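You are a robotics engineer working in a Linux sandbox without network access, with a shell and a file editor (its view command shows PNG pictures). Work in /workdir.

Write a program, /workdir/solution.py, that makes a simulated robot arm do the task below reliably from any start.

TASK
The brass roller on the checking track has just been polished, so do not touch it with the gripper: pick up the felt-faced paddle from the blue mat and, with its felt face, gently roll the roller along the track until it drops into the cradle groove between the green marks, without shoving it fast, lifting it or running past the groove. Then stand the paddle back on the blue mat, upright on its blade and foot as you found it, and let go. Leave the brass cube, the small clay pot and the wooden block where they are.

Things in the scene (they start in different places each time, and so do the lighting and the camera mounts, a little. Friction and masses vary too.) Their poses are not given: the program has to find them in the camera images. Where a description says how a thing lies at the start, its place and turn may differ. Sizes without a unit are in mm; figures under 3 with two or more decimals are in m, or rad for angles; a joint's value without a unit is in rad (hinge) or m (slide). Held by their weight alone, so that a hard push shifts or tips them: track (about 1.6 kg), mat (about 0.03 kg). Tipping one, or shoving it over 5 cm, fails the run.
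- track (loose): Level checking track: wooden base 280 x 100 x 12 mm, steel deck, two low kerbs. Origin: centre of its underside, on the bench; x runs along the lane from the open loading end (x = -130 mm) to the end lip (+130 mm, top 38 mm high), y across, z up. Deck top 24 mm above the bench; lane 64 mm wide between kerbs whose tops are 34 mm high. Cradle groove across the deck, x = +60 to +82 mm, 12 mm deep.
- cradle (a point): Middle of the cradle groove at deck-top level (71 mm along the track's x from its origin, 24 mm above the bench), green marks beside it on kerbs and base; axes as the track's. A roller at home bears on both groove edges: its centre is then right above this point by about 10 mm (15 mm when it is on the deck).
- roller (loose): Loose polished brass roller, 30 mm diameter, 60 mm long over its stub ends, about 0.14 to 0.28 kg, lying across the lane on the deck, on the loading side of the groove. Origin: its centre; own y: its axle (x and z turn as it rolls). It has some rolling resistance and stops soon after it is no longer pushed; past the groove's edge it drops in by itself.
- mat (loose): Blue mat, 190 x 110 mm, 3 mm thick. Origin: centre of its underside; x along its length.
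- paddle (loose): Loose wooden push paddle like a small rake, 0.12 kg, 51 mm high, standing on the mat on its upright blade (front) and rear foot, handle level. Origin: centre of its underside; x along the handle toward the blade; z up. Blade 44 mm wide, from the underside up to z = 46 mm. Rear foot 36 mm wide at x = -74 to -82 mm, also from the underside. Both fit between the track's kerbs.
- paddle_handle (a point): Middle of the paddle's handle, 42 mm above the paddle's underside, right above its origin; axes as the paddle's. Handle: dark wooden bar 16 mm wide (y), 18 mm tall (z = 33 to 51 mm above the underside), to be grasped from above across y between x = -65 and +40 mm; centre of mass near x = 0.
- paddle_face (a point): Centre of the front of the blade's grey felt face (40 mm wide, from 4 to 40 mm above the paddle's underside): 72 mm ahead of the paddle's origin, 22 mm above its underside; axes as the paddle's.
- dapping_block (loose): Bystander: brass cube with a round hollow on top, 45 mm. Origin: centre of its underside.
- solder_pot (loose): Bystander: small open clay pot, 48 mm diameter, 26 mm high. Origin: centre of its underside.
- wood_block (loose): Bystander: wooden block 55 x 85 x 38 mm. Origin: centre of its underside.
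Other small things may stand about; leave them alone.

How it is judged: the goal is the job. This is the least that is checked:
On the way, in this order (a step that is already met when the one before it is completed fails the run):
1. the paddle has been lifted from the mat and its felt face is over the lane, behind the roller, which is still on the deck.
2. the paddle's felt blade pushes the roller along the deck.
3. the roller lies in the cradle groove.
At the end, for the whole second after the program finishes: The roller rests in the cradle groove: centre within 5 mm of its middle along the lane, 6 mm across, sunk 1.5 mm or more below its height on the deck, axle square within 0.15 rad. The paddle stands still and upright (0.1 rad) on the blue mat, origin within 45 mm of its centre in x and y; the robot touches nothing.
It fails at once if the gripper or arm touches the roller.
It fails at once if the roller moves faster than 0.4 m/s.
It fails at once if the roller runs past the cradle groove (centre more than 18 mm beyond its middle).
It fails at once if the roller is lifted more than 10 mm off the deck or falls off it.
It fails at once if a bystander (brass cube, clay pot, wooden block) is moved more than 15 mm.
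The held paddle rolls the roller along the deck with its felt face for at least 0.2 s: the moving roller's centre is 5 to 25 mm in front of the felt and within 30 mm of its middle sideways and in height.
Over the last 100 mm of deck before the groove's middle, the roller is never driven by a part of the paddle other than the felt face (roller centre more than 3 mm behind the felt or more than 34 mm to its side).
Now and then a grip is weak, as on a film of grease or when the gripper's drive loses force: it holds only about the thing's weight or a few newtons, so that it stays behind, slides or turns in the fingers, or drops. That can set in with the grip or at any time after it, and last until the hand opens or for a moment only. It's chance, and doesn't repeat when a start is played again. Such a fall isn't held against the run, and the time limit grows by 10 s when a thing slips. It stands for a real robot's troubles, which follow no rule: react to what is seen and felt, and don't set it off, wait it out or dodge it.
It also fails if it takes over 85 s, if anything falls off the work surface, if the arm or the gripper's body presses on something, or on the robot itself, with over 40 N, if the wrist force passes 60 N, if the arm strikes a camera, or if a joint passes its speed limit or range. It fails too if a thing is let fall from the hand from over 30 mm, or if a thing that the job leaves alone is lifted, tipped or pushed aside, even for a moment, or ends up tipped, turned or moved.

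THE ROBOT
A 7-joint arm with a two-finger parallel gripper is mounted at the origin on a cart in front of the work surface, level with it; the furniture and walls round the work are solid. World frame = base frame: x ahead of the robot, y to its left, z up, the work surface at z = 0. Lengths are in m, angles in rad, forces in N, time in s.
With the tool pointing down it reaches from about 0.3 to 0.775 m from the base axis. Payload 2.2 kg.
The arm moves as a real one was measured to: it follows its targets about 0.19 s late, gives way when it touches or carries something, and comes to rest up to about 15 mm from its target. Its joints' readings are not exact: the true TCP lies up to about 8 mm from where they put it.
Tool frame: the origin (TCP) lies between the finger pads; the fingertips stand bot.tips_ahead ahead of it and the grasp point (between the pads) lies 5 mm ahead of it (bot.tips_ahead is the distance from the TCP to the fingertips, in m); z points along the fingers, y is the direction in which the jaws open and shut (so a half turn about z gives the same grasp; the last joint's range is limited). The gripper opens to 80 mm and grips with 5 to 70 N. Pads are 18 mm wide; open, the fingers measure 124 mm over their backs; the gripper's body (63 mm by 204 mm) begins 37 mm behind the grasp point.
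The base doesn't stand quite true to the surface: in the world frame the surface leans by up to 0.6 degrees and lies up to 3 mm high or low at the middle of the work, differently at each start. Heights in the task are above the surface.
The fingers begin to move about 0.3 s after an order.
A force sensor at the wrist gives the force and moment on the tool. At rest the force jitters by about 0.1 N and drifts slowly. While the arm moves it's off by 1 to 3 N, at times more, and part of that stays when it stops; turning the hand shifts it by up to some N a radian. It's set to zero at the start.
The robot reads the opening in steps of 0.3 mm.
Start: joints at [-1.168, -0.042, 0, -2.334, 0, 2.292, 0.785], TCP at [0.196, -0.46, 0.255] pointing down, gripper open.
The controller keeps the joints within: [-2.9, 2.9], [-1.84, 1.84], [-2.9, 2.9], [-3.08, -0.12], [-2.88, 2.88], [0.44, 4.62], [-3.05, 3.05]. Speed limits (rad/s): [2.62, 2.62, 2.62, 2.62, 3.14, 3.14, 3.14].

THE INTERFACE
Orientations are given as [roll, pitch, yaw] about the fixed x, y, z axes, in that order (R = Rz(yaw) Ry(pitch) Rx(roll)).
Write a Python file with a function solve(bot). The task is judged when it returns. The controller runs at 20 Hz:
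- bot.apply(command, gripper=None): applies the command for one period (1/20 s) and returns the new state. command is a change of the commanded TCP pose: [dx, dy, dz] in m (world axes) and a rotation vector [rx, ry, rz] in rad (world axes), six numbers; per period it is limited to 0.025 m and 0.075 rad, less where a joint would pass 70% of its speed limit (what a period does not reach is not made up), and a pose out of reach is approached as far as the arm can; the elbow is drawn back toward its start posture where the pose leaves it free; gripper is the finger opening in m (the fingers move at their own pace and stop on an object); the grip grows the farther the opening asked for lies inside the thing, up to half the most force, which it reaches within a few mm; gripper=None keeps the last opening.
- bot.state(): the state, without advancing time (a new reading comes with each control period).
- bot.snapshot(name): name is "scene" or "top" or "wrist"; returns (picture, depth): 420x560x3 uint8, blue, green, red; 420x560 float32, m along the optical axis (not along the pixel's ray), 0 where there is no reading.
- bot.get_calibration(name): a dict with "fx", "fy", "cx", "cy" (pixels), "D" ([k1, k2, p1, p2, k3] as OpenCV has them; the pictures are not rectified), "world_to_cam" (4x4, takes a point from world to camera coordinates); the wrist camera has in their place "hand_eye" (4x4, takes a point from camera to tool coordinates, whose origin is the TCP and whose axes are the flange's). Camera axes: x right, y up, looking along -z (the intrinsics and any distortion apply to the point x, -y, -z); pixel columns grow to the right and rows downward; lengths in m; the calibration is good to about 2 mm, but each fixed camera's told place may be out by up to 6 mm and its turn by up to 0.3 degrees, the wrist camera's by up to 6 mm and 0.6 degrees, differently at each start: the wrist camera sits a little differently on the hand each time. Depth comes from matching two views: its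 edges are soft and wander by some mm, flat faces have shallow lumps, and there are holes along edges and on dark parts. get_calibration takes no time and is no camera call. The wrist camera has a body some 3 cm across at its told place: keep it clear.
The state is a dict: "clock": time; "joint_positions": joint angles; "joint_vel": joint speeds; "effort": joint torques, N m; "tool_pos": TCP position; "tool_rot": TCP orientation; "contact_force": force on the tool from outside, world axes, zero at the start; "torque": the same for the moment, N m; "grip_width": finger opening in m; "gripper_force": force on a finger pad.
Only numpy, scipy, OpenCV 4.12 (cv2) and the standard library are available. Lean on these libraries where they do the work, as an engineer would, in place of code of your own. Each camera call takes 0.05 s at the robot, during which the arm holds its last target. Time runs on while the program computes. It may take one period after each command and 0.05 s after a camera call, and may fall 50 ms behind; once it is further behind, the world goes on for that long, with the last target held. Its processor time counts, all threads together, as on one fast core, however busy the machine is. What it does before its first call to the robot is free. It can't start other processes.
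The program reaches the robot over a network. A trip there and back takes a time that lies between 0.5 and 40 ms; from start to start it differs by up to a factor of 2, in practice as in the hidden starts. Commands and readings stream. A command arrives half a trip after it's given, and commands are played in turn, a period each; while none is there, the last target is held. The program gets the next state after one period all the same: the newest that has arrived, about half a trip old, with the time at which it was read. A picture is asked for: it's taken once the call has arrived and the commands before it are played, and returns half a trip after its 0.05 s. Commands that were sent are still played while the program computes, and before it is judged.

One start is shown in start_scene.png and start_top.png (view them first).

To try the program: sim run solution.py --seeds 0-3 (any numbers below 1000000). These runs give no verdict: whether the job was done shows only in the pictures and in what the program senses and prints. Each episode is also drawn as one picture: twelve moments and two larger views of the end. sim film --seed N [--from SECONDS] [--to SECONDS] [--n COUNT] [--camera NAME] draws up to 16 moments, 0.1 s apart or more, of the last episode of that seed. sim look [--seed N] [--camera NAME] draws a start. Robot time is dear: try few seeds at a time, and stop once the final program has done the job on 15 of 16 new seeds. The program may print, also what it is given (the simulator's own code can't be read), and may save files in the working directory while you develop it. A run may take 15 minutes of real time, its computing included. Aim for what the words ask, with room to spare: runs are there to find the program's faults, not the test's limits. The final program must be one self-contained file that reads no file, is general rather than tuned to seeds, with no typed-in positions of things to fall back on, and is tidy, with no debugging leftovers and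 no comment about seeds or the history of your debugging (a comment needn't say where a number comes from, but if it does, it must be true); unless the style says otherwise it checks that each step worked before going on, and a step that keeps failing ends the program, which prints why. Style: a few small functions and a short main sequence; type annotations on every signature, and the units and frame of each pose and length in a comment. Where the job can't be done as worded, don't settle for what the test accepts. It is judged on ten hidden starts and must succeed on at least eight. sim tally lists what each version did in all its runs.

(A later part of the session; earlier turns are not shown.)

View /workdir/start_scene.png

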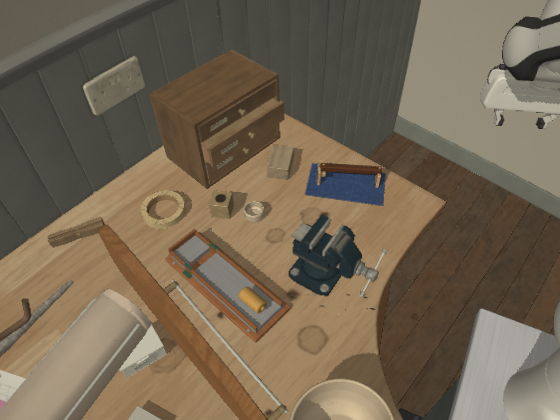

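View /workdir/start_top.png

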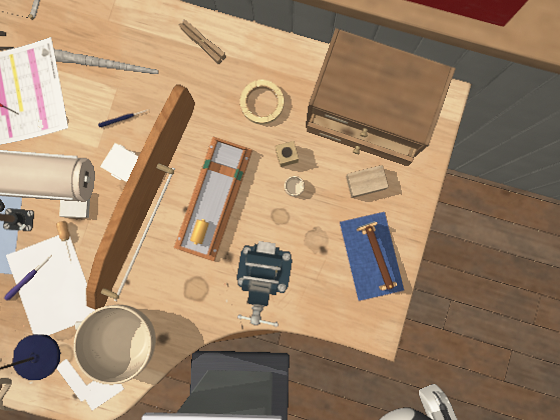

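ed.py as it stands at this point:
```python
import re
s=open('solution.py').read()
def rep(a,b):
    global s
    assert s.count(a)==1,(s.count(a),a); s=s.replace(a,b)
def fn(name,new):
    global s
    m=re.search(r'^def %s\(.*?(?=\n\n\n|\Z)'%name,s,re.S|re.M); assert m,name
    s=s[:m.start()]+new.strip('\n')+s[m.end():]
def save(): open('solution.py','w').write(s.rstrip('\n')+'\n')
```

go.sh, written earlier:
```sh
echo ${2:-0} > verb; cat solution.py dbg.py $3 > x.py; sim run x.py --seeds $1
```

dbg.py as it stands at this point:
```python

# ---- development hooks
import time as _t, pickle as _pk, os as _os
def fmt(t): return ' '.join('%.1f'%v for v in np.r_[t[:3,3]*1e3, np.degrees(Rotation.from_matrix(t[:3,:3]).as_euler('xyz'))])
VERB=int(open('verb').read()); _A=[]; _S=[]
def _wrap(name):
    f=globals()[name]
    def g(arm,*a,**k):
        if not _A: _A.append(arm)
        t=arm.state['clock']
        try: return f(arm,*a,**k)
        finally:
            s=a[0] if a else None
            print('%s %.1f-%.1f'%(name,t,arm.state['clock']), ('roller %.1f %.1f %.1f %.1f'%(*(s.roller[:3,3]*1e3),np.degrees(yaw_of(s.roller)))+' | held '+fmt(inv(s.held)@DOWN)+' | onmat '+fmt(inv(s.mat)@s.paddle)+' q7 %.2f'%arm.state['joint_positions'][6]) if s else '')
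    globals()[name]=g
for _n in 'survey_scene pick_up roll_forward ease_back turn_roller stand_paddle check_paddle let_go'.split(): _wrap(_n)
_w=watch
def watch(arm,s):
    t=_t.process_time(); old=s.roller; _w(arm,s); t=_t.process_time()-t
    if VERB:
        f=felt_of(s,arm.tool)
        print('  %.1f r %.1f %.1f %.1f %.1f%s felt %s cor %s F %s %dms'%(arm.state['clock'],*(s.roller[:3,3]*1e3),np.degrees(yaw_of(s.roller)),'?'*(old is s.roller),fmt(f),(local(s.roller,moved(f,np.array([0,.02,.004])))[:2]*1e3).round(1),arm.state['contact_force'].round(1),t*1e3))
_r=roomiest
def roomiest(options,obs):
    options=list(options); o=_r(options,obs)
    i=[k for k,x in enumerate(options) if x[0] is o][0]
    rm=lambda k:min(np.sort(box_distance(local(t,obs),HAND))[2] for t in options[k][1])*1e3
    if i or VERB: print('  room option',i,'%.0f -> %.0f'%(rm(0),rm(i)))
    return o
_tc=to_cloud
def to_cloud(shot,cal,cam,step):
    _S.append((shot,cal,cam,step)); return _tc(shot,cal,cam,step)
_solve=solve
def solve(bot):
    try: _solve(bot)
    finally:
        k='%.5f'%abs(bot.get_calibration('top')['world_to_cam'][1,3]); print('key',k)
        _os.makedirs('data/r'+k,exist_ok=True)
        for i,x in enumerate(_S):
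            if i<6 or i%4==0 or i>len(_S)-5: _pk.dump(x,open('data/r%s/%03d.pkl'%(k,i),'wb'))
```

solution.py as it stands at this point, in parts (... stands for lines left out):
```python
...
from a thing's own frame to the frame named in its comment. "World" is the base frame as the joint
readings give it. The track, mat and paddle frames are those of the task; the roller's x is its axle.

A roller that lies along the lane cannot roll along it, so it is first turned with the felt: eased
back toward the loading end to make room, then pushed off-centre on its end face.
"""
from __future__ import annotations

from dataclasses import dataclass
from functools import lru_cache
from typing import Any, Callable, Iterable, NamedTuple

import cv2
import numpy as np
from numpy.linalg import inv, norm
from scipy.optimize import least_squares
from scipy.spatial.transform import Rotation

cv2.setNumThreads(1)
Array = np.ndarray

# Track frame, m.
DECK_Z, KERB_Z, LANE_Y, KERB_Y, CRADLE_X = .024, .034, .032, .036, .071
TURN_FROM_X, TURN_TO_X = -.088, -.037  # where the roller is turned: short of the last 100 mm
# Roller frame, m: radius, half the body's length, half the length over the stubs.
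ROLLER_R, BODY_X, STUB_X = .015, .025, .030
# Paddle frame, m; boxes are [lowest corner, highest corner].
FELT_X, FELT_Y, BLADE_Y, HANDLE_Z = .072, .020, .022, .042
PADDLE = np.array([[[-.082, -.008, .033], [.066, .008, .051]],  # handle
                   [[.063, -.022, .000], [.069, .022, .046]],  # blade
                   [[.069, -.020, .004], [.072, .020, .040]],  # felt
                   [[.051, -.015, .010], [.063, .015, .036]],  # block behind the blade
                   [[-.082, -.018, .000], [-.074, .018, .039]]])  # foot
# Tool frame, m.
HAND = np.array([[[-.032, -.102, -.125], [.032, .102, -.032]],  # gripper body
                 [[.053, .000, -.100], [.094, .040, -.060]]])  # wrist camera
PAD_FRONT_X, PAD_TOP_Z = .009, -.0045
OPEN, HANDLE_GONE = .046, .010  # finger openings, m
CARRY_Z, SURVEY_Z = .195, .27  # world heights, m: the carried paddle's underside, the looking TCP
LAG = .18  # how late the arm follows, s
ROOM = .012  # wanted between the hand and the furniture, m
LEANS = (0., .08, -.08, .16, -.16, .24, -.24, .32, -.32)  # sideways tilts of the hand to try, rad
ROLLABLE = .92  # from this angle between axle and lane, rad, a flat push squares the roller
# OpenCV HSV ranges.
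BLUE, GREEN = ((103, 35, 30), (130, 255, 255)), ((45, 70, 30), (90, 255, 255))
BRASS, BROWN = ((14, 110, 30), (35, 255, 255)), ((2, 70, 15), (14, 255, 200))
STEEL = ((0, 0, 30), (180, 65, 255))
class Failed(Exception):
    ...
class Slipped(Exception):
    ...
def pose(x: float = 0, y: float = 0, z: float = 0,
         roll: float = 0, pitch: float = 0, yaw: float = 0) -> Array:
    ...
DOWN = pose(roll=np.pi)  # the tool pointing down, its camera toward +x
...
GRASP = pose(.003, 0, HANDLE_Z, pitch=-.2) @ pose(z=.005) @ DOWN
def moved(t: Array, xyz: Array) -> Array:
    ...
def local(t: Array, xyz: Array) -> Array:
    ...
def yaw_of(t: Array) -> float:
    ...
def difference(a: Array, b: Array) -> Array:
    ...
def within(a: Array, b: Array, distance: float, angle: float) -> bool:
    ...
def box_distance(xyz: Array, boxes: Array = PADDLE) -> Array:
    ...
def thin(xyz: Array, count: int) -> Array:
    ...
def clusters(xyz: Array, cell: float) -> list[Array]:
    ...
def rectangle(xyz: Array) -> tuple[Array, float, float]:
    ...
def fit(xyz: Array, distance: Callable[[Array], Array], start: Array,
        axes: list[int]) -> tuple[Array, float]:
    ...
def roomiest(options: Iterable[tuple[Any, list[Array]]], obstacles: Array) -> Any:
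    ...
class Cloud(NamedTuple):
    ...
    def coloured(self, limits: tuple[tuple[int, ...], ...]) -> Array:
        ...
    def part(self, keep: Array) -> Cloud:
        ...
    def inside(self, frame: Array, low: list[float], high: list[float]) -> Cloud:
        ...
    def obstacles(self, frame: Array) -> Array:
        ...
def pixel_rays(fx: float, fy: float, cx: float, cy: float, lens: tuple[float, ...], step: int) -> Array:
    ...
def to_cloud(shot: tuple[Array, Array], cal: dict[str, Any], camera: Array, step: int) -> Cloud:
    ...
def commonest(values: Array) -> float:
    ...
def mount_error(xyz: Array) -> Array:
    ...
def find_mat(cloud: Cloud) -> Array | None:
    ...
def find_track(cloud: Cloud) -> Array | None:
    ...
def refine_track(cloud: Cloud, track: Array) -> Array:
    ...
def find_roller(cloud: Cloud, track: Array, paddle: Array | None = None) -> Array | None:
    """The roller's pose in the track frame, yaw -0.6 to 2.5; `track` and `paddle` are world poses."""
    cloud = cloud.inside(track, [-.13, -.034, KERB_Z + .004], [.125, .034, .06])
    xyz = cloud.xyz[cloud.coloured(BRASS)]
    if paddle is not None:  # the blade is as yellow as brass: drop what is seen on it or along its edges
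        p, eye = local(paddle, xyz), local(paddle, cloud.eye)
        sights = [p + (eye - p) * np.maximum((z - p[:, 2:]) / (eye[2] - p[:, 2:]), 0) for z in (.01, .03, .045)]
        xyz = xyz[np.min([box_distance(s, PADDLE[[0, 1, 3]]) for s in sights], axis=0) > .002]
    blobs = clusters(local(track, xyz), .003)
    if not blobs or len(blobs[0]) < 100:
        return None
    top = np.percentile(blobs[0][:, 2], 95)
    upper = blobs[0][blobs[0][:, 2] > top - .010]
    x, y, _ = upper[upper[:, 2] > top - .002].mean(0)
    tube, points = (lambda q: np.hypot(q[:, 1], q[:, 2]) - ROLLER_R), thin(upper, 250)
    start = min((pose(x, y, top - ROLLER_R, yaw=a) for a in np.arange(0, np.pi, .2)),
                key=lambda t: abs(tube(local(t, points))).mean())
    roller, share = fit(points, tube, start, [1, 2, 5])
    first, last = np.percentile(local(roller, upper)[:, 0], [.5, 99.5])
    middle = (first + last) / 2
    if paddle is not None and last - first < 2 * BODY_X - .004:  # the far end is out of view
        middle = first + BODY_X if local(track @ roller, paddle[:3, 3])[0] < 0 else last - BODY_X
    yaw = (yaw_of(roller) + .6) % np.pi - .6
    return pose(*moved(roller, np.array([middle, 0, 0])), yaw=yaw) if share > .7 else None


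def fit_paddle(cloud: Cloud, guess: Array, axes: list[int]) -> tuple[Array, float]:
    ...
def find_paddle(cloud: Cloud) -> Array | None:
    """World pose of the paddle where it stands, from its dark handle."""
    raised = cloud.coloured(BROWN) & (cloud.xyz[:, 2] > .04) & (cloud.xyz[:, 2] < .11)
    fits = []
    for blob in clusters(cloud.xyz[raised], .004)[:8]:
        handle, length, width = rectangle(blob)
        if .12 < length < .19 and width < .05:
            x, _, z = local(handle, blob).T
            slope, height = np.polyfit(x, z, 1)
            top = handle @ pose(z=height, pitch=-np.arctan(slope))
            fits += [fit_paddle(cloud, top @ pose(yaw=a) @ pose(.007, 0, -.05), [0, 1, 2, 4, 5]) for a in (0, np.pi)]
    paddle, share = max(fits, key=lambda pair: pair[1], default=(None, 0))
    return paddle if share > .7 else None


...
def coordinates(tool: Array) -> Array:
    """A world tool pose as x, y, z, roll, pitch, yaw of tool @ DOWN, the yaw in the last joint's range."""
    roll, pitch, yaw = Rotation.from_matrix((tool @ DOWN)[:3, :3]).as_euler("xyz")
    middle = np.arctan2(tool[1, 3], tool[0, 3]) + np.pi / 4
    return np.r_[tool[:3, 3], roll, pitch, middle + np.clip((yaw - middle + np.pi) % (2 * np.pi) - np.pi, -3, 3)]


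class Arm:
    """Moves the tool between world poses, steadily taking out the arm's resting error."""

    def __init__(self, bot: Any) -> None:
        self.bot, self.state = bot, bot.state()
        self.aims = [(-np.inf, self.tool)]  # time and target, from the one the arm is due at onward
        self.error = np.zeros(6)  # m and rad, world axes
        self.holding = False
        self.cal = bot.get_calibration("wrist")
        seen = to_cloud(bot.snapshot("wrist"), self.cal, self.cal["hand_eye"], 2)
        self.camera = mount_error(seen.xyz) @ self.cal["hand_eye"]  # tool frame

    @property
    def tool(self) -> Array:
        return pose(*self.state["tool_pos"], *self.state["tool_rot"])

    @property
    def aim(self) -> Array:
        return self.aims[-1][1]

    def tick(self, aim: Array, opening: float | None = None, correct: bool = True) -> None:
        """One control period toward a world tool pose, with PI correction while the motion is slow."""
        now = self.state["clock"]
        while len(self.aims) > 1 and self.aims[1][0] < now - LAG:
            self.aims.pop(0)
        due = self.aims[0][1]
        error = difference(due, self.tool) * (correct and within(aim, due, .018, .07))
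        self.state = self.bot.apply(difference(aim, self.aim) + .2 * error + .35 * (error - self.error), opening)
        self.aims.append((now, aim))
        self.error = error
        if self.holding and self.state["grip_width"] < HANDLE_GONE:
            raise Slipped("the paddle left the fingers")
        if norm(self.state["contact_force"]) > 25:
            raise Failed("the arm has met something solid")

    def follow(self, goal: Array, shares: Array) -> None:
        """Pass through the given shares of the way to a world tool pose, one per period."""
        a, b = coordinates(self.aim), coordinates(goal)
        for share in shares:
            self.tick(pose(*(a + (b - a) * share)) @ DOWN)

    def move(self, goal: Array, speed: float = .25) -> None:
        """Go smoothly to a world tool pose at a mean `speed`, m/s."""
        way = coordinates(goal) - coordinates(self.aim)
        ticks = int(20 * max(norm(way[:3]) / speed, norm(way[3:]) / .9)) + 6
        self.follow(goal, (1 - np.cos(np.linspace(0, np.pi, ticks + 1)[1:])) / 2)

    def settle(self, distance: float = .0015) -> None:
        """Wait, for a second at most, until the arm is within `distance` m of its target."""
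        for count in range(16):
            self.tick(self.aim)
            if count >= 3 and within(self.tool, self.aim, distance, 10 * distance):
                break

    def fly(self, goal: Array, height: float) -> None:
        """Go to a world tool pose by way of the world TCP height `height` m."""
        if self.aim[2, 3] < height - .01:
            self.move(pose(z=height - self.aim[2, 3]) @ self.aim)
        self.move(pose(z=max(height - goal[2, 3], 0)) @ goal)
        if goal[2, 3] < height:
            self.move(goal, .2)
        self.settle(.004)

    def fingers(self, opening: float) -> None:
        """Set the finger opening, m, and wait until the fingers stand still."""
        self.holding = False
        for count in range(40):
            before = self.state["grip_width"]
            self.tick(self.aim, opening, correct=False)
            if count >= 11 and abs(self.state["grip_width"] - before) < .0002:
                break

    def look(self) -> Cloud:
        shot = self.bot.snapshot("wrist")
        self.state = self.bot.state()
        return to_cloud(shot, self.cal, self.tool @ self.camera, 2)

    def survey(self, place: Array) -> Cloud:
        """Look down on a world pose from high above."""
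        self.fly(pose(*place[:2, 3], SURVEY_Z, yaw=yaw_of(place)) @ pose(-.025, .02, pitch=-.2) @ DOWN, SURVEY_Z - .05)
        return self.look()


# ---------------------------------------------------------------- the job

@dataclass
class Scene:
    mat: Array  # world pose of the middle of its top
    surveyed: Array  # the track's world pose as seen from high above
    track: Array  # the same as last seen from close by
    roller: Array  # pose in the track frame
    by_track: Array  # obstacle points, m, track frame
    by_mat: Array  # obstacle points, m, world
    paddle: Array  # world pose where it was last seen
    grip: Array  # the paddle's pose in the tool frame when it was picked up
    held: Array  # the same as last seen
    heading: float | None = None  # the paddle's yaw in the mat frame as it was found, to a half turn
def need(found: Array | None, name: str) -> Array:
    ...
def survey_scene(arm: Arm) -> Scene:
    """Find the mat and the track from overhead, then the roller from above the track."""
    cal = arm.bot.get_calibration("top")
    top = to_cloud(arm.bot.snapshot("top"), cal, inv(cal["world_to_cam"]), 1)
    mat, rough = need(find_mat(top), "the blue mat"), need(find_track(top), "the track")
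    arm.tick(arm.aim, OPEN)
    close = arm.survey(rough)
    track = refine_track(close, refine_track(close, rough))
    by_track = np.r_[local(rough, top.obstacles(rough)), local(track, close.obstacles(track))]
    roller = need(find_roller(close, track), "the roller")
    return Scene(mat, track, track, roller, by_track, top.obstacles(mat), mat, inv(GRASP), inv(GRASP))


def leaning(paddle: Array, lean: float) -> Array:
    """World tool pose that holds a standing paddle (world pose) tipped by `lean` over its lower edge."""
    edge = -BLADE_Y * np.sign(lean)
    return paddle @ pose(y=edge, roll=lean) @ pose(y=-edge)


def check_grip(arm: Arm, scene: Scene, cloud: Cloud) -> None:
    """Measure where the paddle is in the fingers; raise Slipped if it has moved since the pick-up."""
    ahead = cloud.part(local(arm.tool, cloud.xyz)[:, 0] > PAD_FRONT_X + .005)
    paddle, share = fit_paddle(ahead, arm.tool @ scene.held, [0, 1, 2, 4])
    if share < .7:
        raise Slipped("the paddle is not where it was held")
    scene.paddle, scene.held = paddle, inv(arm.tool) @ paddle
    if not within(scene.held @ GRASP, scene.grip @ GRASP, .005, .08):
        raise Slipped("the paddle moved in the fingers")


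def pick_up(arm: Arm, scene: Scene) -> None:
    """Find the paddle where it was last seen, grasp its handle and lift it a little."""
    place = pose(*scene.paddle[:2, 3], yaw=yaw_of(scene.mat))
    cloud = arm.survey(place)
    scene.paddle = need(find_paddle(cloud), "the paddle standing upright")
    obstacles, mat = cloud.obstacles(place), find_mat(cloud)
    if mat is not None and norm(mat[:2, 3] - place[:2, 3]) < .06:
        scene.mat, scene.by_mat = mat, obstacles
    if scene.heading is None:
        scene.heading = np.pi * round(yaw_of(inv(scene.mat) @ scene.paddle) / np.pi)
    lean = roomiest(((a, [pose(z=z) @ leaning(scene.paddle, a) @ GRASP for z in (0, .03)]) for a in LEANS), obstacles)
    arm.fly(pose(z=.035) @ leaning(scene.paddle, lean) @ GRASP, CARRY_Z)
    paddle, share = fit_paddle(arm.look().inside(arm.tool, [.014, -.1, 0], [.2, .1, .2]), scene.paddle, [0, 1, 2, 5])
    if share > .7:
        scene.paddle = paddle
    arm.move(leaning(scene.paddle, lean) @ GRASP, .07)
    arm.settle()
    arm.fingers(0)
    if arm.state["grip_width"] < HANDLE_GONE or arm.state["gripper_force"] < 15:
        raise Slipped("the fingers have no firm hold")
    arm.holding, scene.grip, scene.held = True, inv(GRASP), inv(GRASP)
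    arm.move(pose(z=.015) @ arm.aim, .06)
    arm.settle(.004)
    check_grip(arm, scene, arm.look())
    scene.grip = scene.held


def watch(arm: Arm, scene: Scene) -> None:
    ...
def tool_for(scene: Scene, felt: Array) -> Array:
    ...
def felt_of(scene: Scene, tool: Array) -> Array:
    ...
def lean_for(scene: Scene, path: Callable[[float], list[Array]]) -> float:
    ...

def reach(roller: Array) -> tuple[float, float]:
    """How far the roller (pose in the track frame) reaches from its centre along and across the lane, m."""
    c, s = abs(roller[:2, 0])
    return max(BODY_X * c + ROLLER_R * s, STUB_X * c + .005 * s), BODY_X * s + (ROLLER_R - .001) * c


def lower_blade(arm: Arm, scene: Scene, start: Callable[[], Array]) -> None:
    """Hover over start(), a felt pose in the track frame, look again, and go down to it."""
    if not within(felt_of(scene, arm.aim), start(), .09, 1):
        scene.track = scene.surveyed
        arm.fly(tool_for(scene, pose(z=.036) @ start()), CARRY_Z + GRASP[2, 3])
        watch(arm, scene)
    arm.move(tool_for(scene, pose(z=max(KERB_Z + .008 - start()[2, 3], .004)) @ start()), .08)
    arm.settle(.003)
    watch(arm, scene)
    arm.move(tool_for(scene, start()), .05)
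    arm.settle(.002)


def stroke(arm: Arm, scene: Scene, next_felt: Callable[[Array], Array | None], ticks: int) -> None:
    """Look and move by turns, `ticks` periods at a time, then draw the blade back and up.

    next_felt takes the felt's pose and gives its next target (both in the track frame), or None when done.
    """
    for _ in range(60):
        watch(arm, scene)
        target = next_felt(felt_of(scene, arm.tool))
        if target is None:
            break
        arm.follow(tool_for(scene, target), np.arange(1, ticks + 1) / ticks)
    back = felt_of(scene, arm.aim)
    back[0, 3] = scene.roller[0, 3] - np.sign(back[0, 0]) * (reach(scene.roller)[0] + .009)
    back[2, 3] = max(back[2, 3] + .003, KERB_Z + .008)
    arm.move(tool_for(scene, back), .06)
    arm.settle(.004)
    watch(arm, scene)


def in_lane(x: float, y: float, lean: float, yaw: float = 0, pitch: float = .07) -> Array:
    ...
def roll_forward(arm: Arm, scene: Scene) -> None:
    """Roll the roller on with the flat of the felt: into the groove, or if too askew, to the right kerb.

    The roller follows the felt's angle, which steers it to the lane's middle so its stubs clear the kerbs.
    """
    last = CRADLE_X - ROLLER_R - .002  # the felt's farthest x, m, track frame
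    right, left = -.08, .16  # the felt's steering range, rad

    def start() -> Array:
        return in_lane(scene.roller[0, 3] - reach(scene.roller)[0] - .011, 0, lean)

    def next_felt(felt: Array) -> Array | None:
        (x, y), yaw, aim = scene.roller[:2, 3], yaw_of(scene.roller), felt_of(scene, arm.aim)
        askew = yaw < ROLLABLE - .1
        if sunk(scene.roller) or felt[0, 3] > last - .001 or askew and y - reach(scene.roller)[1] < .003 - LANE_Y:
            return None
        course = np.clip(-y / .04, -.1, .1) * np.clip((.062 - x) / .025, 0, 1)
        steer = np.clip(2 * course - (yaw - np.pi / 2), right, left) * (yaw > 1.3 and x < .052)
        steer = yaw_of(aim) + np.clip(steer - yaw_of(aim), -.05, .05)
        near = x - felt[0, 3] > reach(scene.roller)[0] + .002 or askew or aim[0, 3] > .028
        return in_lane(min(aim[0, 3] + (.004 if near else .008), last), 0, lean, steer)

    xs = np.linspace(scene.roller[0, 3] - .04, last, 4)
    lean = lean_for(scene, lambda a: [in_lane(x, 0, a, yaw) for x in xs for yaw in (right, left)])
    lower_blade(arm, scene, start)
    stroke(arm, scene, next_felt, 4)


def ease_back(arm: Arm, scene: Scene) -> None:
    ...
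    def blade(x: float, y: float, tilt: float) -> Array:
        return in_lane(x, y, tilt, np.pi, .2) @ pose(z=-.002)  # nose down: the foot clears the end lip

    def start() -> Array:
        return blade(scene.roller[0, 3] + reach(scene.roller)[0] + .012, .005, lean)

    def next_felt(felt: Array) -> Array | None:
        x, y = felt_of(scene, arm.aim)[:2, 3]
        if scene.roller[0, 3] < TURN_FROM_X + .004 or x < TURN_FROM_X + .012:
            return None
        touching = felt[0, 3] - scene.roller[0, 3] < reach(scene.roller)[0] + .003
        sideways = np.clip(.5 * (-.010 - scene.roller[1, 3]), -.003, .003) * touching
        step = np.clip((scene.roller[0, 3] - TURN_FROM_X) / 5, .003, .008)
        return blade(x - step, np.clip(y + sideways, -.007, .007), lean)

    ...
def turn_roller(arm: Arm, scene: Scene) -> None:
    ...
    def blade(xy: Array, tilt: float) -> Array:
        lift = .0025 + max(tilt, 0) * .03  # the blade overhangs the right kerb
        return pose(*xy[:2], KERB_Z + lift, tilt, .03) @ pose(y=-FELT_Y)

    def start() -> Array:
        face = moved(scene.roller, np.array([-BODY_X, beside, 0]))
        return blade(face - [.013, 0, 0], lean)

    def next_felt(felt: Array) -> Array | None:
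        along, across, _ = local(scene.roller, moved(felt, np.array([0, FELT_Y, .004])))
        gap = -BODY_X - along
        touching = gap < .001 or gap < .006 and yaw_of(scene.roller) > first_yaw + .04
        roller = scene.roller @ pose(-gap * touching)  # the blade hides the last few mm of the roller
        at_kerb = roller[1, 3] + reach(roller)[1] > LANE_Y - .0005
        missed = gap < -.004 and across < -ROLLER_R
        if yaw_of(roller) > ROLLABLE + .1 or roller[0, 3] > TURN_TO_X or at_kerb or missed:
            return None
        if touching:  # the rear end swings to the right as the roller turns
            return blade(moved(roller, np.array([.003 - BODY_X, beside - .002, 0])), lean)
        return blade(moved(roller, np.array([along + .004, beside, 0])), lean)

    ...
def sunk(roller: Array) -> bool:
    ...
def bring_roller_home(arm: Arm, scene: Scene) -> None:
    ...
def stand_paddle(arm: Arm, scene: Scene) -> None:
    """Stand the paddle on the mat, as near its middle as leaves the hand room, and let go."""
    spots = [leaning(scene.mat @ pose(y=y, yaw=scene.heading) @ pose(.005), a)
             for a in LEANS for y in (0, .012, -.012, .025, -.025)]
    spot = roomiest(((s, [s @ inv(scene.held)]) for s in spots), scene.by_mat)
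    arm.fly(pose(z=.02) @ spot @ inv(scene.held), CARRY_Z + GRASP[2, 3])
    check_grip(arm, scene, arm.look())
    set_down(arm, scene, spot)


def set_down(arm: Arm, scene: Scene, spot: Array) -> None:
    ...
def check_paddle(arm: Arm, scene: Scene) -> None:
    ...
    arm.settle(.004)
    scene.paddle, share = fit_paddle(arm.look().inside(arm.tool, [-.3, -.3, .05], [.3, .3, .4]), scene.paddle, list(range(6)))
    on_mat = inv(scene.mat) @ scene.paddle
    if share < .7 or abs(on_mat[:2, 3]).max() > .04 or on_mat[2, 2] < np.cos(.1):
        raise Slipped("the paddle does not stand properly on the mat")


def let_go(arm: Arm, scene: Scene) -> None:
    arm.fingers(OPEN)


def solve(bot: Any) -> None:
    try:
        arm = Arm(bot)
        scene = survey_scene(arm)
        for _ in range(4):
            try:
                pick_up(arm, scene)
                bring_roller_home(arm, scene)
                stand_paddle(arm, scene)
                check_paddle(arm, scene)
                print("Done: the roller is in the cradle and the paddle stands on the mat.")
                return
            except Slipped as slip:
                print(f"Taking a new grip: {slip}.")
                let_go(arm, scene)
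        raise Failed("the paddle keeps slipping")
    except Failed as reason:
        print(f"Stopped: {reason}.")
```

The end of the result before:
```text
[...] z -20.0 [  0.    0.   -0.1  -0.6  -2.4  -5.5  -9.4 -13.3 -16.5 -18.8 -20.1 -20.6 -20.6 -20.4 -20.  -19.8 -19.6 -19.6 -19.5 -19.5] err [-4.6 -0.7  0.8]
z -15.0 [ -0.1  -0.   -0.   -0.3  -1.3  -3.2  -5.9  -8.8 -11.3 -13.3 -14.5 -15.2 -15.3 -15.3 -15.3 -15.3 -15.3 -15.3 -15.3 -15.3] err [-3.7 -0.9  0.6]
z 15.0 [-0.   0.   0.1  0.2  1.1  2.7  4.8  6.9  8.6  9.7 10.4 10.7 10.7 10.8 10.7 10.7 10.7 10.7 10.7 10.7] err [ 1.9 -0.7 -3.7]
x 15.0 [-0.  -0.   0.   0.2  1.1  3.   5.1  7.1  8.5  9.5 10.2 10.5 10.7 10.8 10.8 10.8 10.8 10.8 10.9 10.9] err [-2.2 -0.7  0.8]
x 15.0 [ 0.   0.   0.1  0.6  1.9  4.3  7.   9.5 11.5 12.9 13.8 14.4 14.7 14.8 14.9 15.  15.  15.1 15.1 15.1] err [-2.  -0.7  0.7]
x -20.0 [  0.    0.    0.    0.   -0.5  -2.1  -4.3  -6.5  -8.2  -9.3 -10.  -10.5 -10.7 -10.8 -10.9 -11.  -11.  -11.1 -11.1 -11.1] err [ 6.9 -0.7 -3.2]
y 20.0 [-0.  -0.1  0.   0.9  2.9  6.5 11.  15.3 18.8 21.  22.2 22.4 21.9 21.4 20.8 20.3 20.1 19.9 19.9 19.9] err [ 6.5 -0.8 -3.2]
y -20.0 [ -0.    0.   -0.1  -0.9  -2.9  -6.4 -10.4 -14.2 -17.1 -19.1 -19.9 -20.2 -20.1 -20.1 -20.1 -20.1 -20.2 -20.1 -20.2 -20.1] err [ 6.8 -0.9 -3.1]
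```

```bash
cd /workdir; python3 - <<'E'
import ed; from ed import *
rep("LAG = .18  # how late the arm follows, s","LAGS = np.array([.15, .22, .27, .33, .42])  # the arm stands at the mean of its commands of so long ago, s")
a=ed.s.index("class Arm:"); b=ed.s.index("    def move(self")
ed.s=ed.s[:a]+'''def tool_at(six: Array) -> Array:
    """The inverse of coordinates."""
    return pose(*six) @ DOWN


class Arm:
    """Moves the tool between world poses, and takes out the error that friction leaves in the arm."""

    def __init__(self, bot: Any) -> None:
        self.bot, self.state = bot, bot.state()
        self.aim = self.tool  # where the tool is wanted, world
        self.times, self.commands = [-np.inf], [coordinates(self.aim)]
        self.trim = np.zeros(6)  # command less aim, as coordinates
        self.holding = False
        self.cal = bot.get_calibration("wrist")
        seen = to_cloud(bot.snapshot("wrist"), self.cal, self.cal["hand_eye"], 2)
        self.camera = mount_error(seen.xyz) @ self.cal["hand_eye"]  # tool frame

    @property
    def tool(self) -> Array:
        return pose(*self.state["tool_pos"], *self.state["tool_rot"])

    def tick(self, aim: Array, opening: float | None = None) -> None:
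        """One control period toward a world tool pose; the trim rests while the fingers are ordered."""
        now = self.state["clock"]
        past = np.array([self.commands[bisect(self.times, now - lag) - 1] for lag in LAGS])
        shortfall = past.mean(0) - coordinates(self.tool, np.pi)
        slow = (np.ptp(past, axis=0) < [.02, .02, .02, .08, .08, .08]).all()
        self.trim += (opening is None) * (.45 if slow else .05) * (shortfall - self.trim)
        command = coordinates(aim) + self.trim
        self.state = self.bot.apply(difference(tool_at(command), tool_at(self.commands[-1])), opening)
        self.aim = aim
        self.times.append(now)
        self.commands.append(command)
        if self.holding and self.state["grip_width"] < HANDLE_GONE:
            raise Slipped("the paddle left the fingers")
        if norm(self.state["contact_force"]) > 25:
            raise Failed("the arm has met something solid")

    def follow(self, goal: Array, shares: Array) -> None:
        """Pass through the given shares of the way to a world tool pose, one per period."""
        a, b = coordinates(self.aim), coordinates(goal)
        for share in shares:
            self.tick(tool_at(a + (b - a) * share))

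'''+ed.s[b:]
fn('coordinates','''
def coordinates(tool: Array, swing: float = 2.97) -> Array:
    """A world tool pose as x, y, z, roll, pitch, yaw of tool @ DOWN, the last joint within `swing` rad."""
    roll, pitch, yaw = Rotation.from_matrix((tool @ DOWN)[:3, :3]).as_euler("xyz")
    middle = np.arctan2(tool[1, 3], tool[0, 3]) + np.pi / 4
    turn = (yaw - middle + np.pi) % (2 * np.pi) - np.pi
    return np.r_[tool[:3, 3], roll, pitch, middle + np.clip(turn, -swing, swing)]
''')
rep("opening, correct=False)","opening)")
rep("from dataclasses","from bisect import bisect\nfrom dataclasses")
rep("for count in range(16):","for count in range(20):")
rep("TURN_FROM_X, TURN_TO_X = -.088, -.037","TURN_FROM_X, TURN_TO_X = -.078, -.036")
fn('lower_blade','''
def lower_blade(arm: Arm, scene: Scene, start: Callable[[], Array]) -> None:
    """Glide down and forward to start(), a felt pose in the track frame, looking on the way."""
    def short_of(back: float, height: float) -> Array:
        felt = start()
        felt[[0, 2], 3] = felt[0, 3] - back * np.sign(felt[0, 0]), max(height, felt[2, 3] + .004)
        return tool_for(scene, felt)

    if not within(felt_of(scene, arm.aim), start(), .09, 1):
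        scene.track = scene.surveyed
        carry(arm, scene, short_of(.012, .072))
        watch(arm, scene)
    arm.move(short_of(.007, KERB_Z + .011), .08)
    arm.settle(.003)
    watch(arm, scene)
    arm.move(tool_for(scene, start()), .05)
    arm.settle(.002)
''')
rep("back[2, 3] = max(back[2, 3] + .003, KERB_Z + .008)","back[2, 3] = max(back[2, 3] + .010, KERB_Z + .011)")
rep("(reach(scene.roller)[0] + .009)","(reach(scene.roller)[0] + .012)")
rep("reach(scene.roller)[0] - .011, 0, lean)","reach(scene.roller)[0] - .009, 0, lean)")
rep("reach(scene.roller)[0] + .012, .005","reach(scene.roller)[0] + .009, .005")
rep("np.pi, .2) @ pose(z=-.002)","np.pi, .2)")
rep("face - [.013, 0, 0]","face - [.011, 0, 0]")
rep("lift = .0025 +","lift = .003 +")
rep("KERB_Z + lift, tilt, .03)","KERB_Z + lift, tilt, .05)")
rep("TURN_FROM_X) / 5, .003, .008)","TURN_FROM_X) / 4, .004, .008)")
rep("yaw_of(roller) > ROLLABLE + .1 or","yaw_of(roller) > ROLLABLE + .06 or")
fn('check_grip','''
def check_grip(arm: Arm, scene: Scene, cloud: Cloud) -> None:
    """Measure where the paddle is in the fingers; raise Slipped if it is no longer fit to work with."""
    ahead = cloud.part(local(arm.tool, cloud.xyz)[:, 0] > PAD_FRONT_X + .005)
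    for pitch in (0, .15, -.15, .35, -.35):
        paddle, share = fit_paddle(ahead, arm.tool @ pose(pitch=pitch) @ scene.held, [0, 1, 2, 4])
        if share > .7:
            scene.paddle, scene.held = paddle, inv(arm.tool) @ paddle
            break
    drift = difference(inv(scene.held), GRASP)
    if share <= .7 or (abs(drift[[0, 2, 4]]) > [.015, .007, .2]).any():
        raise Slipped("the paddle moved in the fingers")


def carry(arm: Arm, scene: Scene, goal: Array) -> None:
    """Take the paddle over the furniture to a world tool pose, if the grip has proved firm."""
    if arm.state["gripper_force"] < FIRM or not within(inv(scene.held), inv(scene.grip), .003, .09):
        raise Slipped("the grip is not firm enough to carry the paddle")
    arm.fly(goal, CARRY_Z)
''')
rep('arm.state["gripper_force"] < 15','arm.state["gripper_force"] < FIRM')
rep("CARRY_Z, SURVEY_Z = .195, .27  # world heights, m: the carried paddle's underside, the looking TCP","FIRM = 15.  # the least finger force of a sound grip, N\nCARRY_Z, SURVEY_Z = .245, .27  # world heights of the TCP, m")
rep("@ GRASP, CARRY_Z)","@ GRASP, CARRY_Z - .05)")
rep('''    check_grip(arm, scene, arm.look())
    scene.grip = scene.held
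''','''    check_grip(arm, scene, arm.look())
    if not within(inv(scene.held), GRASP, .006, .1):
        raise Slipped("the paddle did not come up with the hand")
    scene.grip = scene.held
''')
fn('stand_paddle','''
def spot_on_mat(scene: Scene) -> Array:
    """World pose for the paddle on the mat, as near its middle as leaves the hand room."""
    spots = (leaning(scene.mat @ pose(y=y, yaw=scene.heading) @ pose(.005), a)
             for a in LEANS for y in (0, .012, -.012, .024, -.024))
    return roomiest(((s, [s @ inv(scene.held)]) for s in spots), scene.by_mat)


def spot_in_lane(arm: Arm, scene: Scene) -> Array | None:
    """World pose for the paddle in the lane behind the roller, if it is there and would stand safely."""
    felt = felt_of(scene, arm.aim)
    ahead = np.sign(felt[0, 0])
    blade = scene.roller[0, 3] - ahead * (reach(scene.roller)[0] + .010)
    foot = blade - ahead * .15
    ground = scene.ground[norm(scene.ground[:, :2] - [foot, 0], axis=1) < .035, 2]
    if norm(felt[:2, 3] - [blade, 0]) > .09 or abs(blade) > .115 or len(ground) < 500 or ground.max() > .05:
        return None
    pitch = 0 if abs(foot) < .13 else -.16  # beyond the deck the foot stands on the bench
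    return scene.track @ pose(blade, 0, DECK_Z, 0, pitch, np.pi * (ahead < 0)) @ pose(-FELT_X)


def stand_paddle(arm: Arm, scene: Scene) -> None:
    """Carry the paddle to the mat and stand it there."""
    spot = spot_on_mat(scene)
    carry(arm, scene, pose(z=.02) @ spot @ inv(scene.held))
    check_grip(arm, scene, arm.look())
    set_down(arm, scene, spot)
''')
fn('let_go','''
def let_go(arm: Arm, scene: Scene) -> None:
    """After a slip: stand the paddle somewhere safe if it is still in the fingers, and open them."""
    with suppress(Slipped):
        if arm.holding and arm.state["grip_width"] > HANDLE_GONE and not scene.just_lifted:
            spot = spot_in_lane(arm, scene)
            if spot is None:
                spot = spot_on_mat(scene)
                above = pose(z=.02) @ spot @ inv(scene.held)
                arm.fly(above, 0 if within(arm.aim, above, .05, .5) else CARRY_Z)
            else:
                arm.move(tool_for(scene, felt_of(scene, arm.aim) @ pose(-.015, 0, .01)), .06)
                arm.move(pose(z=.02) @ spot @ inv(scene.held), .08)
            set_down(arm, scene, spot)
            return
    scene.paddle = arm.tool @ scene.held
    arm.fingers(OPEN)
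''')
rep("from dataclasses","from contextlib import suppress\nfrom dataclasses")
rep("    heading: float | None","    just_lifted: bool = False  # still right above where it stood\n    heading: float | None")
rep("    paddle: Array  # world pose where","    ground: Array  # points of the bench and what is on it, m, track frame\n    paddle: Array  # world pose where")
rep("top.obstacles(mat), mat, inv(GRASP), inv(GRASP))","top.obstacles(mat), ground, mat, inv(GRASP), inv(GRASP))")
rep('''    roller = need(find_roller(close''','''    ground = local(rough, top.inside(rough, [-.35, -.05, -.012], [.35, .05, .2]).xyz)
    roller = need(find_roller(close''')
rep("    arm.holding, scene.grip, scene.held = True, inv(GRASP), inv(GRASP)","    arm.holding, scene.just_lifted, scene.held = True, True, inv(GRASP)")
rep("    scene.grip = scene.held\n","    scene.grip, scene.just_lifted = scene.held, False\n")
rep('''    raised = cloud.coloured(BROWN) & (cloud.xyz[:, 2] > .04) & (cloud.xyz[:, 2] < .11)
''','''    height = cloud.xyz[:, 2] - np.median(cloud.xyz[abs(cloud.xyz[:, 2]) < .015, 2])
    raised = cloud.coloured(BROWN) & (height > .041) & (height < .11)
''')
rep("slope, height = np.polyfit(x, z, 1)\n            top = handle @ pose(z=height,","slope, offset = np.polyfit(x, z, 1)\n            top = handle @ pose(z=offset,")
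save()
E
sed -i "s/' q7 %.2f'%arm.state\['joint_positions'\]\[6\]/' q '+str(arm.state['joint_positions'][[0,2,3,6]].round(2))/" dbg.py
bash go.sh 9 1
```

```text
seed 9: ran (60.48 s, 0.19 s of it while the program computed)
  peaks (forces smoothed over 0.04 s; joint_speed as a share of its limit): {'wrist_N': 2.6, 'joint_speed': 0.52}
  printed:
    survey_scene 0.0-3.5 
      room option 0 21 -> 21
    pick_up 3.5-10.8 roller 9.0 -4.8 38.7 9.1 | held 2.4 -1.0 45.4 -0.0 -11.3 0.0 | onmat -9.3 24.8 13.7 -0.1 -1.0 4.5 q [-0.56  0.05 -2.19  0.41]
      room option 8 -7 -> 15
      17.0 r 4.2 -5.7 38.1 11.5 felt 58.7 6.8 75.2 -19.1 11.0 -179.7 cor [ 52.4 -18.4] F [-0.9 -0.8 -1.5] 38ms
      18.4 r 3.0 -4.7 38.6 8.5 felt 47.8 4.0 45.8 -18.1 11.4 -179.9 cor [ 43.  -18.1] F [-0.9 -0.7 -1.1] 30ms
      20.0 r 10.7 -4.5 38.6 7.8 felt 52.2 5.2 33.5 -18.7 11.5 179.9 cor [ 40.1 -16.2] F [-0.6 -0.4 -1.5] 42ms
      20.3 r 11.3 -4.3 38.6 7.3 felt 51.2 4.9 35.7 -18.6 11.4 180.0 cor [ 38.7 -16. ] F [-0.6 -0.1 -1.7] 51ms
      20.6 r 11.2 -4.6 38.7 8.2 felt 42.9 5.1 36.1 -18.3 11.5 -180.0 cor [ 30.4 -15.1] F [-0.7  0.1 -1.2] 32ms
      20.9 r 3.8 -5.0 38.7 8.2 felt 35.1 4.6 36.4 -18.1 11.8 180.0 cor [ 30. -15.] F [ 0.  0. -1.] 45ms
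      21.1 r -5.2 -5.5 38.7 4.3 felt 26.3 2.1 36.5 -18.0 11.5 -179.9 cor [ 31. -15.] F [-0.5 -0.3 -1.5] 43ms
      21.4 r -14.5 -6.5 38.7 1.9 felt 16.8 -0.3 36.6 -18.2 11.3 -179.9 cor [ 31.3 -15.1] F [-0.7 -0.5 -1.1] 31ms
      21.7 r -22.1 -8.4 38.7 -1.4 felt 9.0 -4.1 36.4 -18.3 11.5 180.0 cor [ 31.9 -15.2] F [-0.3 -0.6 -1.2] 31ms
      22.0 r -29.7 -9.3 38.6 -1.9 felt 1.1 -5.4 36.4 -18.4 11.4 -180.0 cor [ 31.9 -15.3] F [-0.7 -0.3 -0.5] 27ms
      22.3 r -37.8 -9.4 38.6 -2.1 felt -6.7 -5.9 36.3 -18.4 11.5 180.0 cor [ 32.2 -15.6] F [-0.9 -0.4 -1. ] 37ms
      22.6 r -45.5 -9.9 38.6 -2.6 felt -14.5 -6.9 36.3 -18.3 11.5 180.0 cor [ 32.2 -15.8] F [ 0.4 -0.2 -1.4] 36ms
      22.8 r -54.3 -10.2 38.6 -3.1 felt -23.2 -7.5 36.3 -18.2 11.5 180.0 cor [ 32.5 -15.9] F [-0.7 -1.  -0.4] 28ms
      23.1 r -61.8 -10.0 38.7 -3.2 felt -31.3 -7.2 36.5 -18.0 11.6 -179.9 cor [ 32.  -15.7] F [-0.4 -1.3 -1.4] 38ms
      23.4 r -67.0 -10.1 38.6 -2.9 felt -35.9 -7.0 36.8 -18.2 11.4 -180.0 cor [ 32.4 -15.6] F [-0.4 -0.3 -1.3] 30ms
      23.7 r -70.0 -10.4 38.6 -2.5 felt -39.0 -7.4 36.8 -18.5 11.3 -180.0 cor [ 32.3 -15.9] F [-0.1 -0.1 -1.2] 38ms
      24.0 r -73.9 -10.2 38.6 -2.3 felt -42.8 -7.3 36.6 -18.5 11.4 180.0 cor [ 32.2 -16.1] F [-0.1 -0.7 -1.7] 39ms
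      24.2 r -78.4 -10.3 38.7 -1.9 felt -47.4 -6.9 36.5 -18.3 11.5 180.0 cor [ 32.  -15.8] F [-0.4 -0.3 -1.5] 36ms
      25.1 r -81.6 -10.9 38.5 -1.7 felt -39.7 -7.4 46.6 -18.3 12.6 180.0 cor [ 42.9 -15.4] F [-0.9 -0.1 -1.1] 28ms
    ease_back 10.8-25.1 roller -81.6 -10.9 38.5 -1.7 | held 2.6 -1.1 45.4 -0.0 -11.2 0.0 | onmat -34.9 352.4 56.0 -16.9 12.6 -164.9 q [-0.24  0.23 -2.09 -2.65]
      room option 4 -1 -> 15
      31.2 r -88.4 -11.0 38.5 -2.8 felt -128.4 -52.8 71.1 -10.0 3.1 -0.2 cor [-38.8 -23.3] F [-0.5  0.6 -1.1] 27ms
      32.0 r -90.4 -11.2 38.6 -2.6 felt -131.7 -41.7 45.8 -9.2 3.1 -0.2 cor [-40.6 -12. ] F [ 0.3  0.5 -1.2] 32ms
      32.8 r -91.4 -10.8 38.6 -1.0 felt -127.0 -41.4 40.4 -9.0 2.7 -0.1 cor [-35.4 -10.8] F [-0.1 -0.1 -1.5] 32ms
      33.0 r -90.9 -10.9 38.5 -2.0 felt -126.5 -40.5 38.6 -8.8 2.7 0.0 cor [-35.3 -10.4] F [-0.2  0.6 -1.6] 28ms
      33.2 r -90.7 -11.4 38.6 -2.4 felt -123.0 -40.2 40.1 -9.1 2.5 0.0 cor [-31.9  -9.8] F [-0.2  0.4 -1.4] 26ms
      33.5 r -90.8 -11.1 38.6 -3.0 felt -121.3 -39.5 40.7 -9.0 2.4 -0.3 cor [-29.9  -9.7] F [-1.  -0.1 -1.4] 34ms
      33.7 r -89.9 -10.9 38.6 -1.9 felt -118.5 -40.1 41.0 -8.8 2.7 -0.3 cor [-28.1  -9.7] F [-0.2  0.3 -0.7] 25ms
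      34.0 r -88.4 -11.1 38.7 -1.5 felt -116.5 -40.4 40.7 -8.9 2.6 -0.1 cor [-27.8  -9.6] F [-0.3 -0.  -1.1] 41ms
      34.2 r -87.8 -11.0 38.6 -1.0 felt -114.5 -40.6 40.2 -8.9 2.8 -0.0 cor [-26.5  -9.7] F [-0.9  0.4 -1. ] 26ms
      34.4 r -86.0 -10.6 38.6 1.8 felt -112.8 -41.0 39.7 -8.8 2.7 0.0 cor [-27.1  -9.2] F [-0.6  0.1 -0.9] 33ms
      34.6 r -83.4 -9.9 38.7 4.5 felt -110.7 -41.4 40.3 -9.2 3.0 0.0 cor [-28.1  -8.9] F [-0.8  0.6 -1.1] 26ms
      34.9 r -83.5 -10.5 38.6 6.6 felt -109.0 -43.8 40.2 -9.0 3.1 0.0 cor [-26.8  -9.9] F [-0.4  0.4 -1.4] 34ms
      35.1 r -83.3 -11.1 38.5 9.6 felt -107.3 -46.2 40.0 -9.1 3.1 -0.1 cor [-26.1 -10.6] F [-0.9  0.1 -1.3] 34ms
      35.4 r -81.6 -10.6 38.6 12.0 felt -105.4 -46.7 40.2 -9.2 2.8 -0.1 cor [-26.5 -10.3] F [-0.7  0.4 -1.2] 34ms
      35.6 r -80.9 -10.6 38.7 14.9 felt -103.5 -48.1 40.3 -9.4 2.7 0.0 cor [-26.3 -10.8] F [-1.1  0.2 -1.3] 36ms
      35.8 r -79.1 -10.2 38.6 17.9 felt -101.3 -48.9 40.2 -9.3 3.0 0.1 cor [-26.8 -10.7] F [-1.   0.7 -1.3] 36ms
      36.0 r -78.2 -9.7 38.6 21.3 felt -99.5 -50.0 40.2 -9.3 3.0 0.0 cor [-27.1 -10.8] F [-0.8  0.4 -1.1] 37ms
      36.3 r -77.0 -9.3 38.6 23.6 felt -97.6 -50.5 40.3 -9.4 2.9 -0.0 cor [-27.1 -10.9] F [-0.7  0.3 -0.9] 38ms
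      36.5 r -76.4 -8.6 38.7 26.3 felt -96.0 -51.2 40.4 -9.5 2.8 -0.1 cor [-27.3 -11.2] F [-1.1 -0.  -0.9] 36ms
      36.7 r -77.1 -8.9 38.8 28.1 felt -93.7 -51.5 40.3 -9.4 3.0 -0.1 cor [-25.  -11.8] F [-0.5  0.1 -1.1] 25ms
      37.0 r -76.8 -8.5 38.6 30.4 felt -91.6 -51.8 40.2 -9.2 3.0 -0.0 cor [-24.3 -12.3] F [-0.6  0.  -1.1] 27ms
      37.2 r -76.2 -8.0 38.7 32.4 felt -89.8 -51.6 40.2 -9.4 2.9 -0.0 cor [-23.9 -12.3] F [-0.8  0.  -1.1] 24ms
      37.4 r -75.6 -6.9 38.6 34.5 felt -88.1 -51.1 40.2 -9.2 2.8 -0.0 cor [-23.7 -12.6] F [-0.4  0.3 -1. ] 25ms
      37.7 r -74.9 -5.9 38.7 37.4 felt -86.4 -50.6 40.3 -9.2 2.9 -0.0 cor [-23.9 -12.3] F [-0.6  0.2 -0.9] 37ms
      37.9 r -74.1 -4.4 38.8 39.6 felt -84.9 -49.4 40.6 -9.4 2.9 -0.0 cor [-24.  -12.1] F [-0.9  0.1 -1. ] 25ms
      38.1 r -73.2 -3.5 38.8 42.4 felt -83.0 -48.9 40.4 -9.2 2.7 0.0 cor [-24.1 -11.9] F [-0.8 -0.2 -1.2] 35ms
      38.4 r -72.4 -2.5 38.7 43.9 felt -81.4 -48.3 40.0 -9.0 2.9 -0.0 cor [-24.  -12.1] F [-0.6  0.3 -0.9] 35ms
      38.6 r -71.3 -1.0 38.8 46.3 felt -79.3 -47.1 40.0 -8.9 2.9 0.1 cor [-24. -12.] F [-0.3 -0.2 -1.2] 24ms
      38.8 r -70.3 0.5 38.7 48.1 felt -77.5 -45.7 40.2 -9.1 3.0 0.1 cor [-24.  -11.8] F [-0.3  0.2 -0.9] 26ms
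      39.1 r -70.5 1.6 38.8 51.8 felt -75.6 -43.7 40.4 -9.1 2.8 -0.0 cor [-22.8 -11.4] F [-0.8 -0.  -0.7] 35ms
      40.2 r -68.9 2.8 38.4 48.1 felt -108.1 -42.8 48.4 -8.9 3.3 0.2 cor [-45.   12.3] F [-0.8  0.1 -1.2] 47ms
    turn_roller 25.1-40.2 roller -68.9 2.8 38.4 48.1 | held 2.5 -1.1 45.2 -0.0 -11.4 0.0 | onmat -225.5 272.8 47.7 -9.5 2.4 15.0 q [ 0.08 -0.09 -2.74  1.6 ]
      room option 2 4 -> 10
      41.6 r -70.0 0.3 38.4 48.5 felt -115.6 -1.3 46.6 -4.8 3.8 -0.2 cor [-16.1  46.4] F [-0.3  0.2 -1.6] 40ms
      42.5 r -67.6 2.7 38.4 47.6 felt -107.1 0.2 30.5 -4.2 4.3 -0.0 cor [-13.5  41. ] F [ 0.1  0.2 -1.3] 24ms
      42.8 r -67.7 2.5 38.5 48.8 felt -105.0 0.8 29.5 -4.4 4.0 0.1 cor [-10.6  40.1] F [-0.3  0.4 -1.5] 23ms
      43.1 r -67.3 2.5 38.6 48.4 felt -101.3 1.0 31.5 -4.5 3.9 0.1 cor [-8.4 37.7] F [-0.5  0.2 -1.8] 25ms
      43.4 r -67.1 2.7 38.6 48.1 felt -97.5 1.4 32.4 -4.5 3.7 0.2 cor [-6.  35.2] F [-0.5  0.8 -1.2] 25ms
      43.6 r -66.5 2.4 38.7 48.2 felt -93.7 0.6 31.7 -4.5 3.6 0.1 cor [-4.2 32.5] F [-0.5  0.5 -1.1] 27ms
      43.9 r -60.2 -2.4 38.7 48.6 felt -87.8 -0.0 31.5 -4.3 3.5 0.0 cor [-1.2 35.6] F [-1.1  0.8 -1.2] 38ms
      44.2 r -53.1 -5.2 38.6 48.3 felt -80.3 -0.1 31.6 -4.0 3.6 0.1 cor [ 0.9 37. ] F [-1.2 -0.1 -1.4] 26ms
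      44.5 r -45.8 -5.1 38.7 50.3 felt -72.6 -0.3 31.5 -4.5 3.8 0.0 cor [ 2.2 36.5] F [-1.3 -0.1 -0.8] 36ms
      44.8 r -38.1 -5.0 38.8 52.5 felt -64.4 -0.2 31.5 -4.9 3.8 -0.0 cor [ 4. 36.] F [-0.5  0.1 -1.5] 27ms
      45.0 r -31.7 -5.8 38.7 55.9 felt -56.9 0.9 31.3 -4.7 4.1 0.0 cor [ 8.3 35.8] F [-0.5 -0.2 -1.5] 26ms
      45.3 r -23.8 -4.7 38.7 60.4 felt -48.7 2.0 31.5 -4.5 4.2 0.1 cor [11.2 34.8] F [-0.5  0.2 -1.2] 26ms
      45.6 r -18.6 -4.3 38.8 66.3 felt -41.1 2.5 31.3 -4.6 4.2 0.1 cor [15.8 31.3] F [-0.8  1.2 -1.3] 29ms
      45.9 r -12.1 -4.3 38.5 73.0 felt -32.7 1.6 31.3 -4.6 4.2 0.0 cor [19.1 27.1] F [-0.5  0.8 -1.2] 28ms
      46.2 r -5.5 -4.6 38.7 77.9 felt -24.6 0.2 31.5 -4.5 3.9 0.0 cor [20.5 23.8] F [-0.9  0.2 -1.7] 25ms
      46.5 r 1.6 -4.9 38.5 81.5 felt -16.5 0.5 31.4 -4.8 3.9 1.2 cor [22.7 21.9] F [-1.4  0.3 -1.6] 29ms
      46.7 r 10.3 -5.0 38.5 85.0 felt -8.2 -1.5 31.6 -4.8 4.0 3.7 cor [21.8 21.6] F [-0.4  1.3 -1.3] 30ms
      47.0 r 18.3 -5.0 38.6 86.6 felt -0.5 -0.6 31.6 -4.6 3.9 6.6 cor [23.3 22.4] F [-1.3  0.1 -2.2] 31ms
      47.3 r 25.5 -5.6 38.6 87.7 felt 6.1 -0.4 31.4 -4.5 4.1 8.5 cor [24.3 23.2] F [-0.5  0.1 -1. ] 32ms
      47.6 r 29.6 -5.8 38.6 87.3 felt 10.1 0.5 31.1 -4.6 4.1 9.1 cor [25.2 23.8] F [-0.2  0.2 -1.1] 29ms
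      47.9 r 33.1 -5.8 38.6 87.7 felt 13.7 0.8 31.1 -4.5 4.0 9.2 cor [25.7 23.5] F [-0.6  0.6 -1. ] 26ms
      48.2 r 37.3 -6.1 38.5 88.1 felt 18.1 0.9 31.4 -4.5 4.0 9.2 cor [26.3 23.1] F [-0.3  1.  -1.2] 41ms
      48.4 r 41.2 -5.9 38.6 88.2 felt 22.1 0.9 31.4 -4.4 4.0 9.2 cor [26.2 23. ] F [-0.6  0.2 -1.6] 36ms
      48.7 r 45.2 -6.0 38.6 88.6 felt 26.2 1.2 31.3 -4.4 3.9 9.2 cor [26.7 22.7] F [-0.7  0.4 -1.4] 42ms
      49.0 r 49.2 -6.0 38.7 88.7 felt 30.2 -0.2 31.3 -4.5 4.1 9.1 cor [25.3 22.7] F [-0.1  0.4 -1.4] 29ms
      49.3 r 60.1 -6.0 38.6 88.7 felt 41.2 -1.0 31.4 -4.5 4.1 8.8 cor [24.5 22.3] F [-0.2  0.5 -1.1] 29ms
      49.6 r 71.0 -6.5 36.2 78.9 felt 44.0 -1.6 31.2 -4.5 3.9 7.0 cor [19.  33.6] F [-0.2  0.  -1. ] 39ms
      49.9 r 71.2 -5.2 35.9 80.9 felt 46.9 0.3 31.1 -4.4 4.1 3.8 cor [21.4 29.2] F [-0.6  0.1 -1. ] 42ms
      50.9 r 72.1 -4.5 35.8 80.8 felt 43.6 0.8 44.9 -4.6 4.3 1.3 cor [20.6 32.4] F [-0.6  0.3 -1.2] 27ms
    roll_forward 40.2-50.9 roller 72.1 -4.5 35.8 80.8 | held 2.7 -1.2 45.3 -0.0 -11.4 0.0 | onmat -95.6 347.1 44.6 -5.4 3.5 16.0 q [ 0.2  -0.11 -2.3   1.13]
      room option 0 21 -> 21
    stand_paddle 50.9-58.3 roller 72.1 -4.5 35.8 80.8 | held 2.7 -1.2 45.4 -0.0 -11.2 0.0 | onmat 5.0 0.0 0.0 0.0 0.0 -0.0 q [-0.54 -0.   -2.09  0.46]
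    check_paddle 58.3-59.2 roller 72.1 -4.5 35.8 80.8 | held 2.7 -1.2 45.4 -0.0 -11.2 0.0 | onmat 6.0 -6.2 -0.2 -2.4 -0.5 0.2 q [-0.55 -0.   -2.13  0.49]
    Done: the roller is in the cradle and the paddle stands on the mat.
    key 0.60988
seed 9 drawn, picture: /workdir/pics/film_47_9.png
1 run
```

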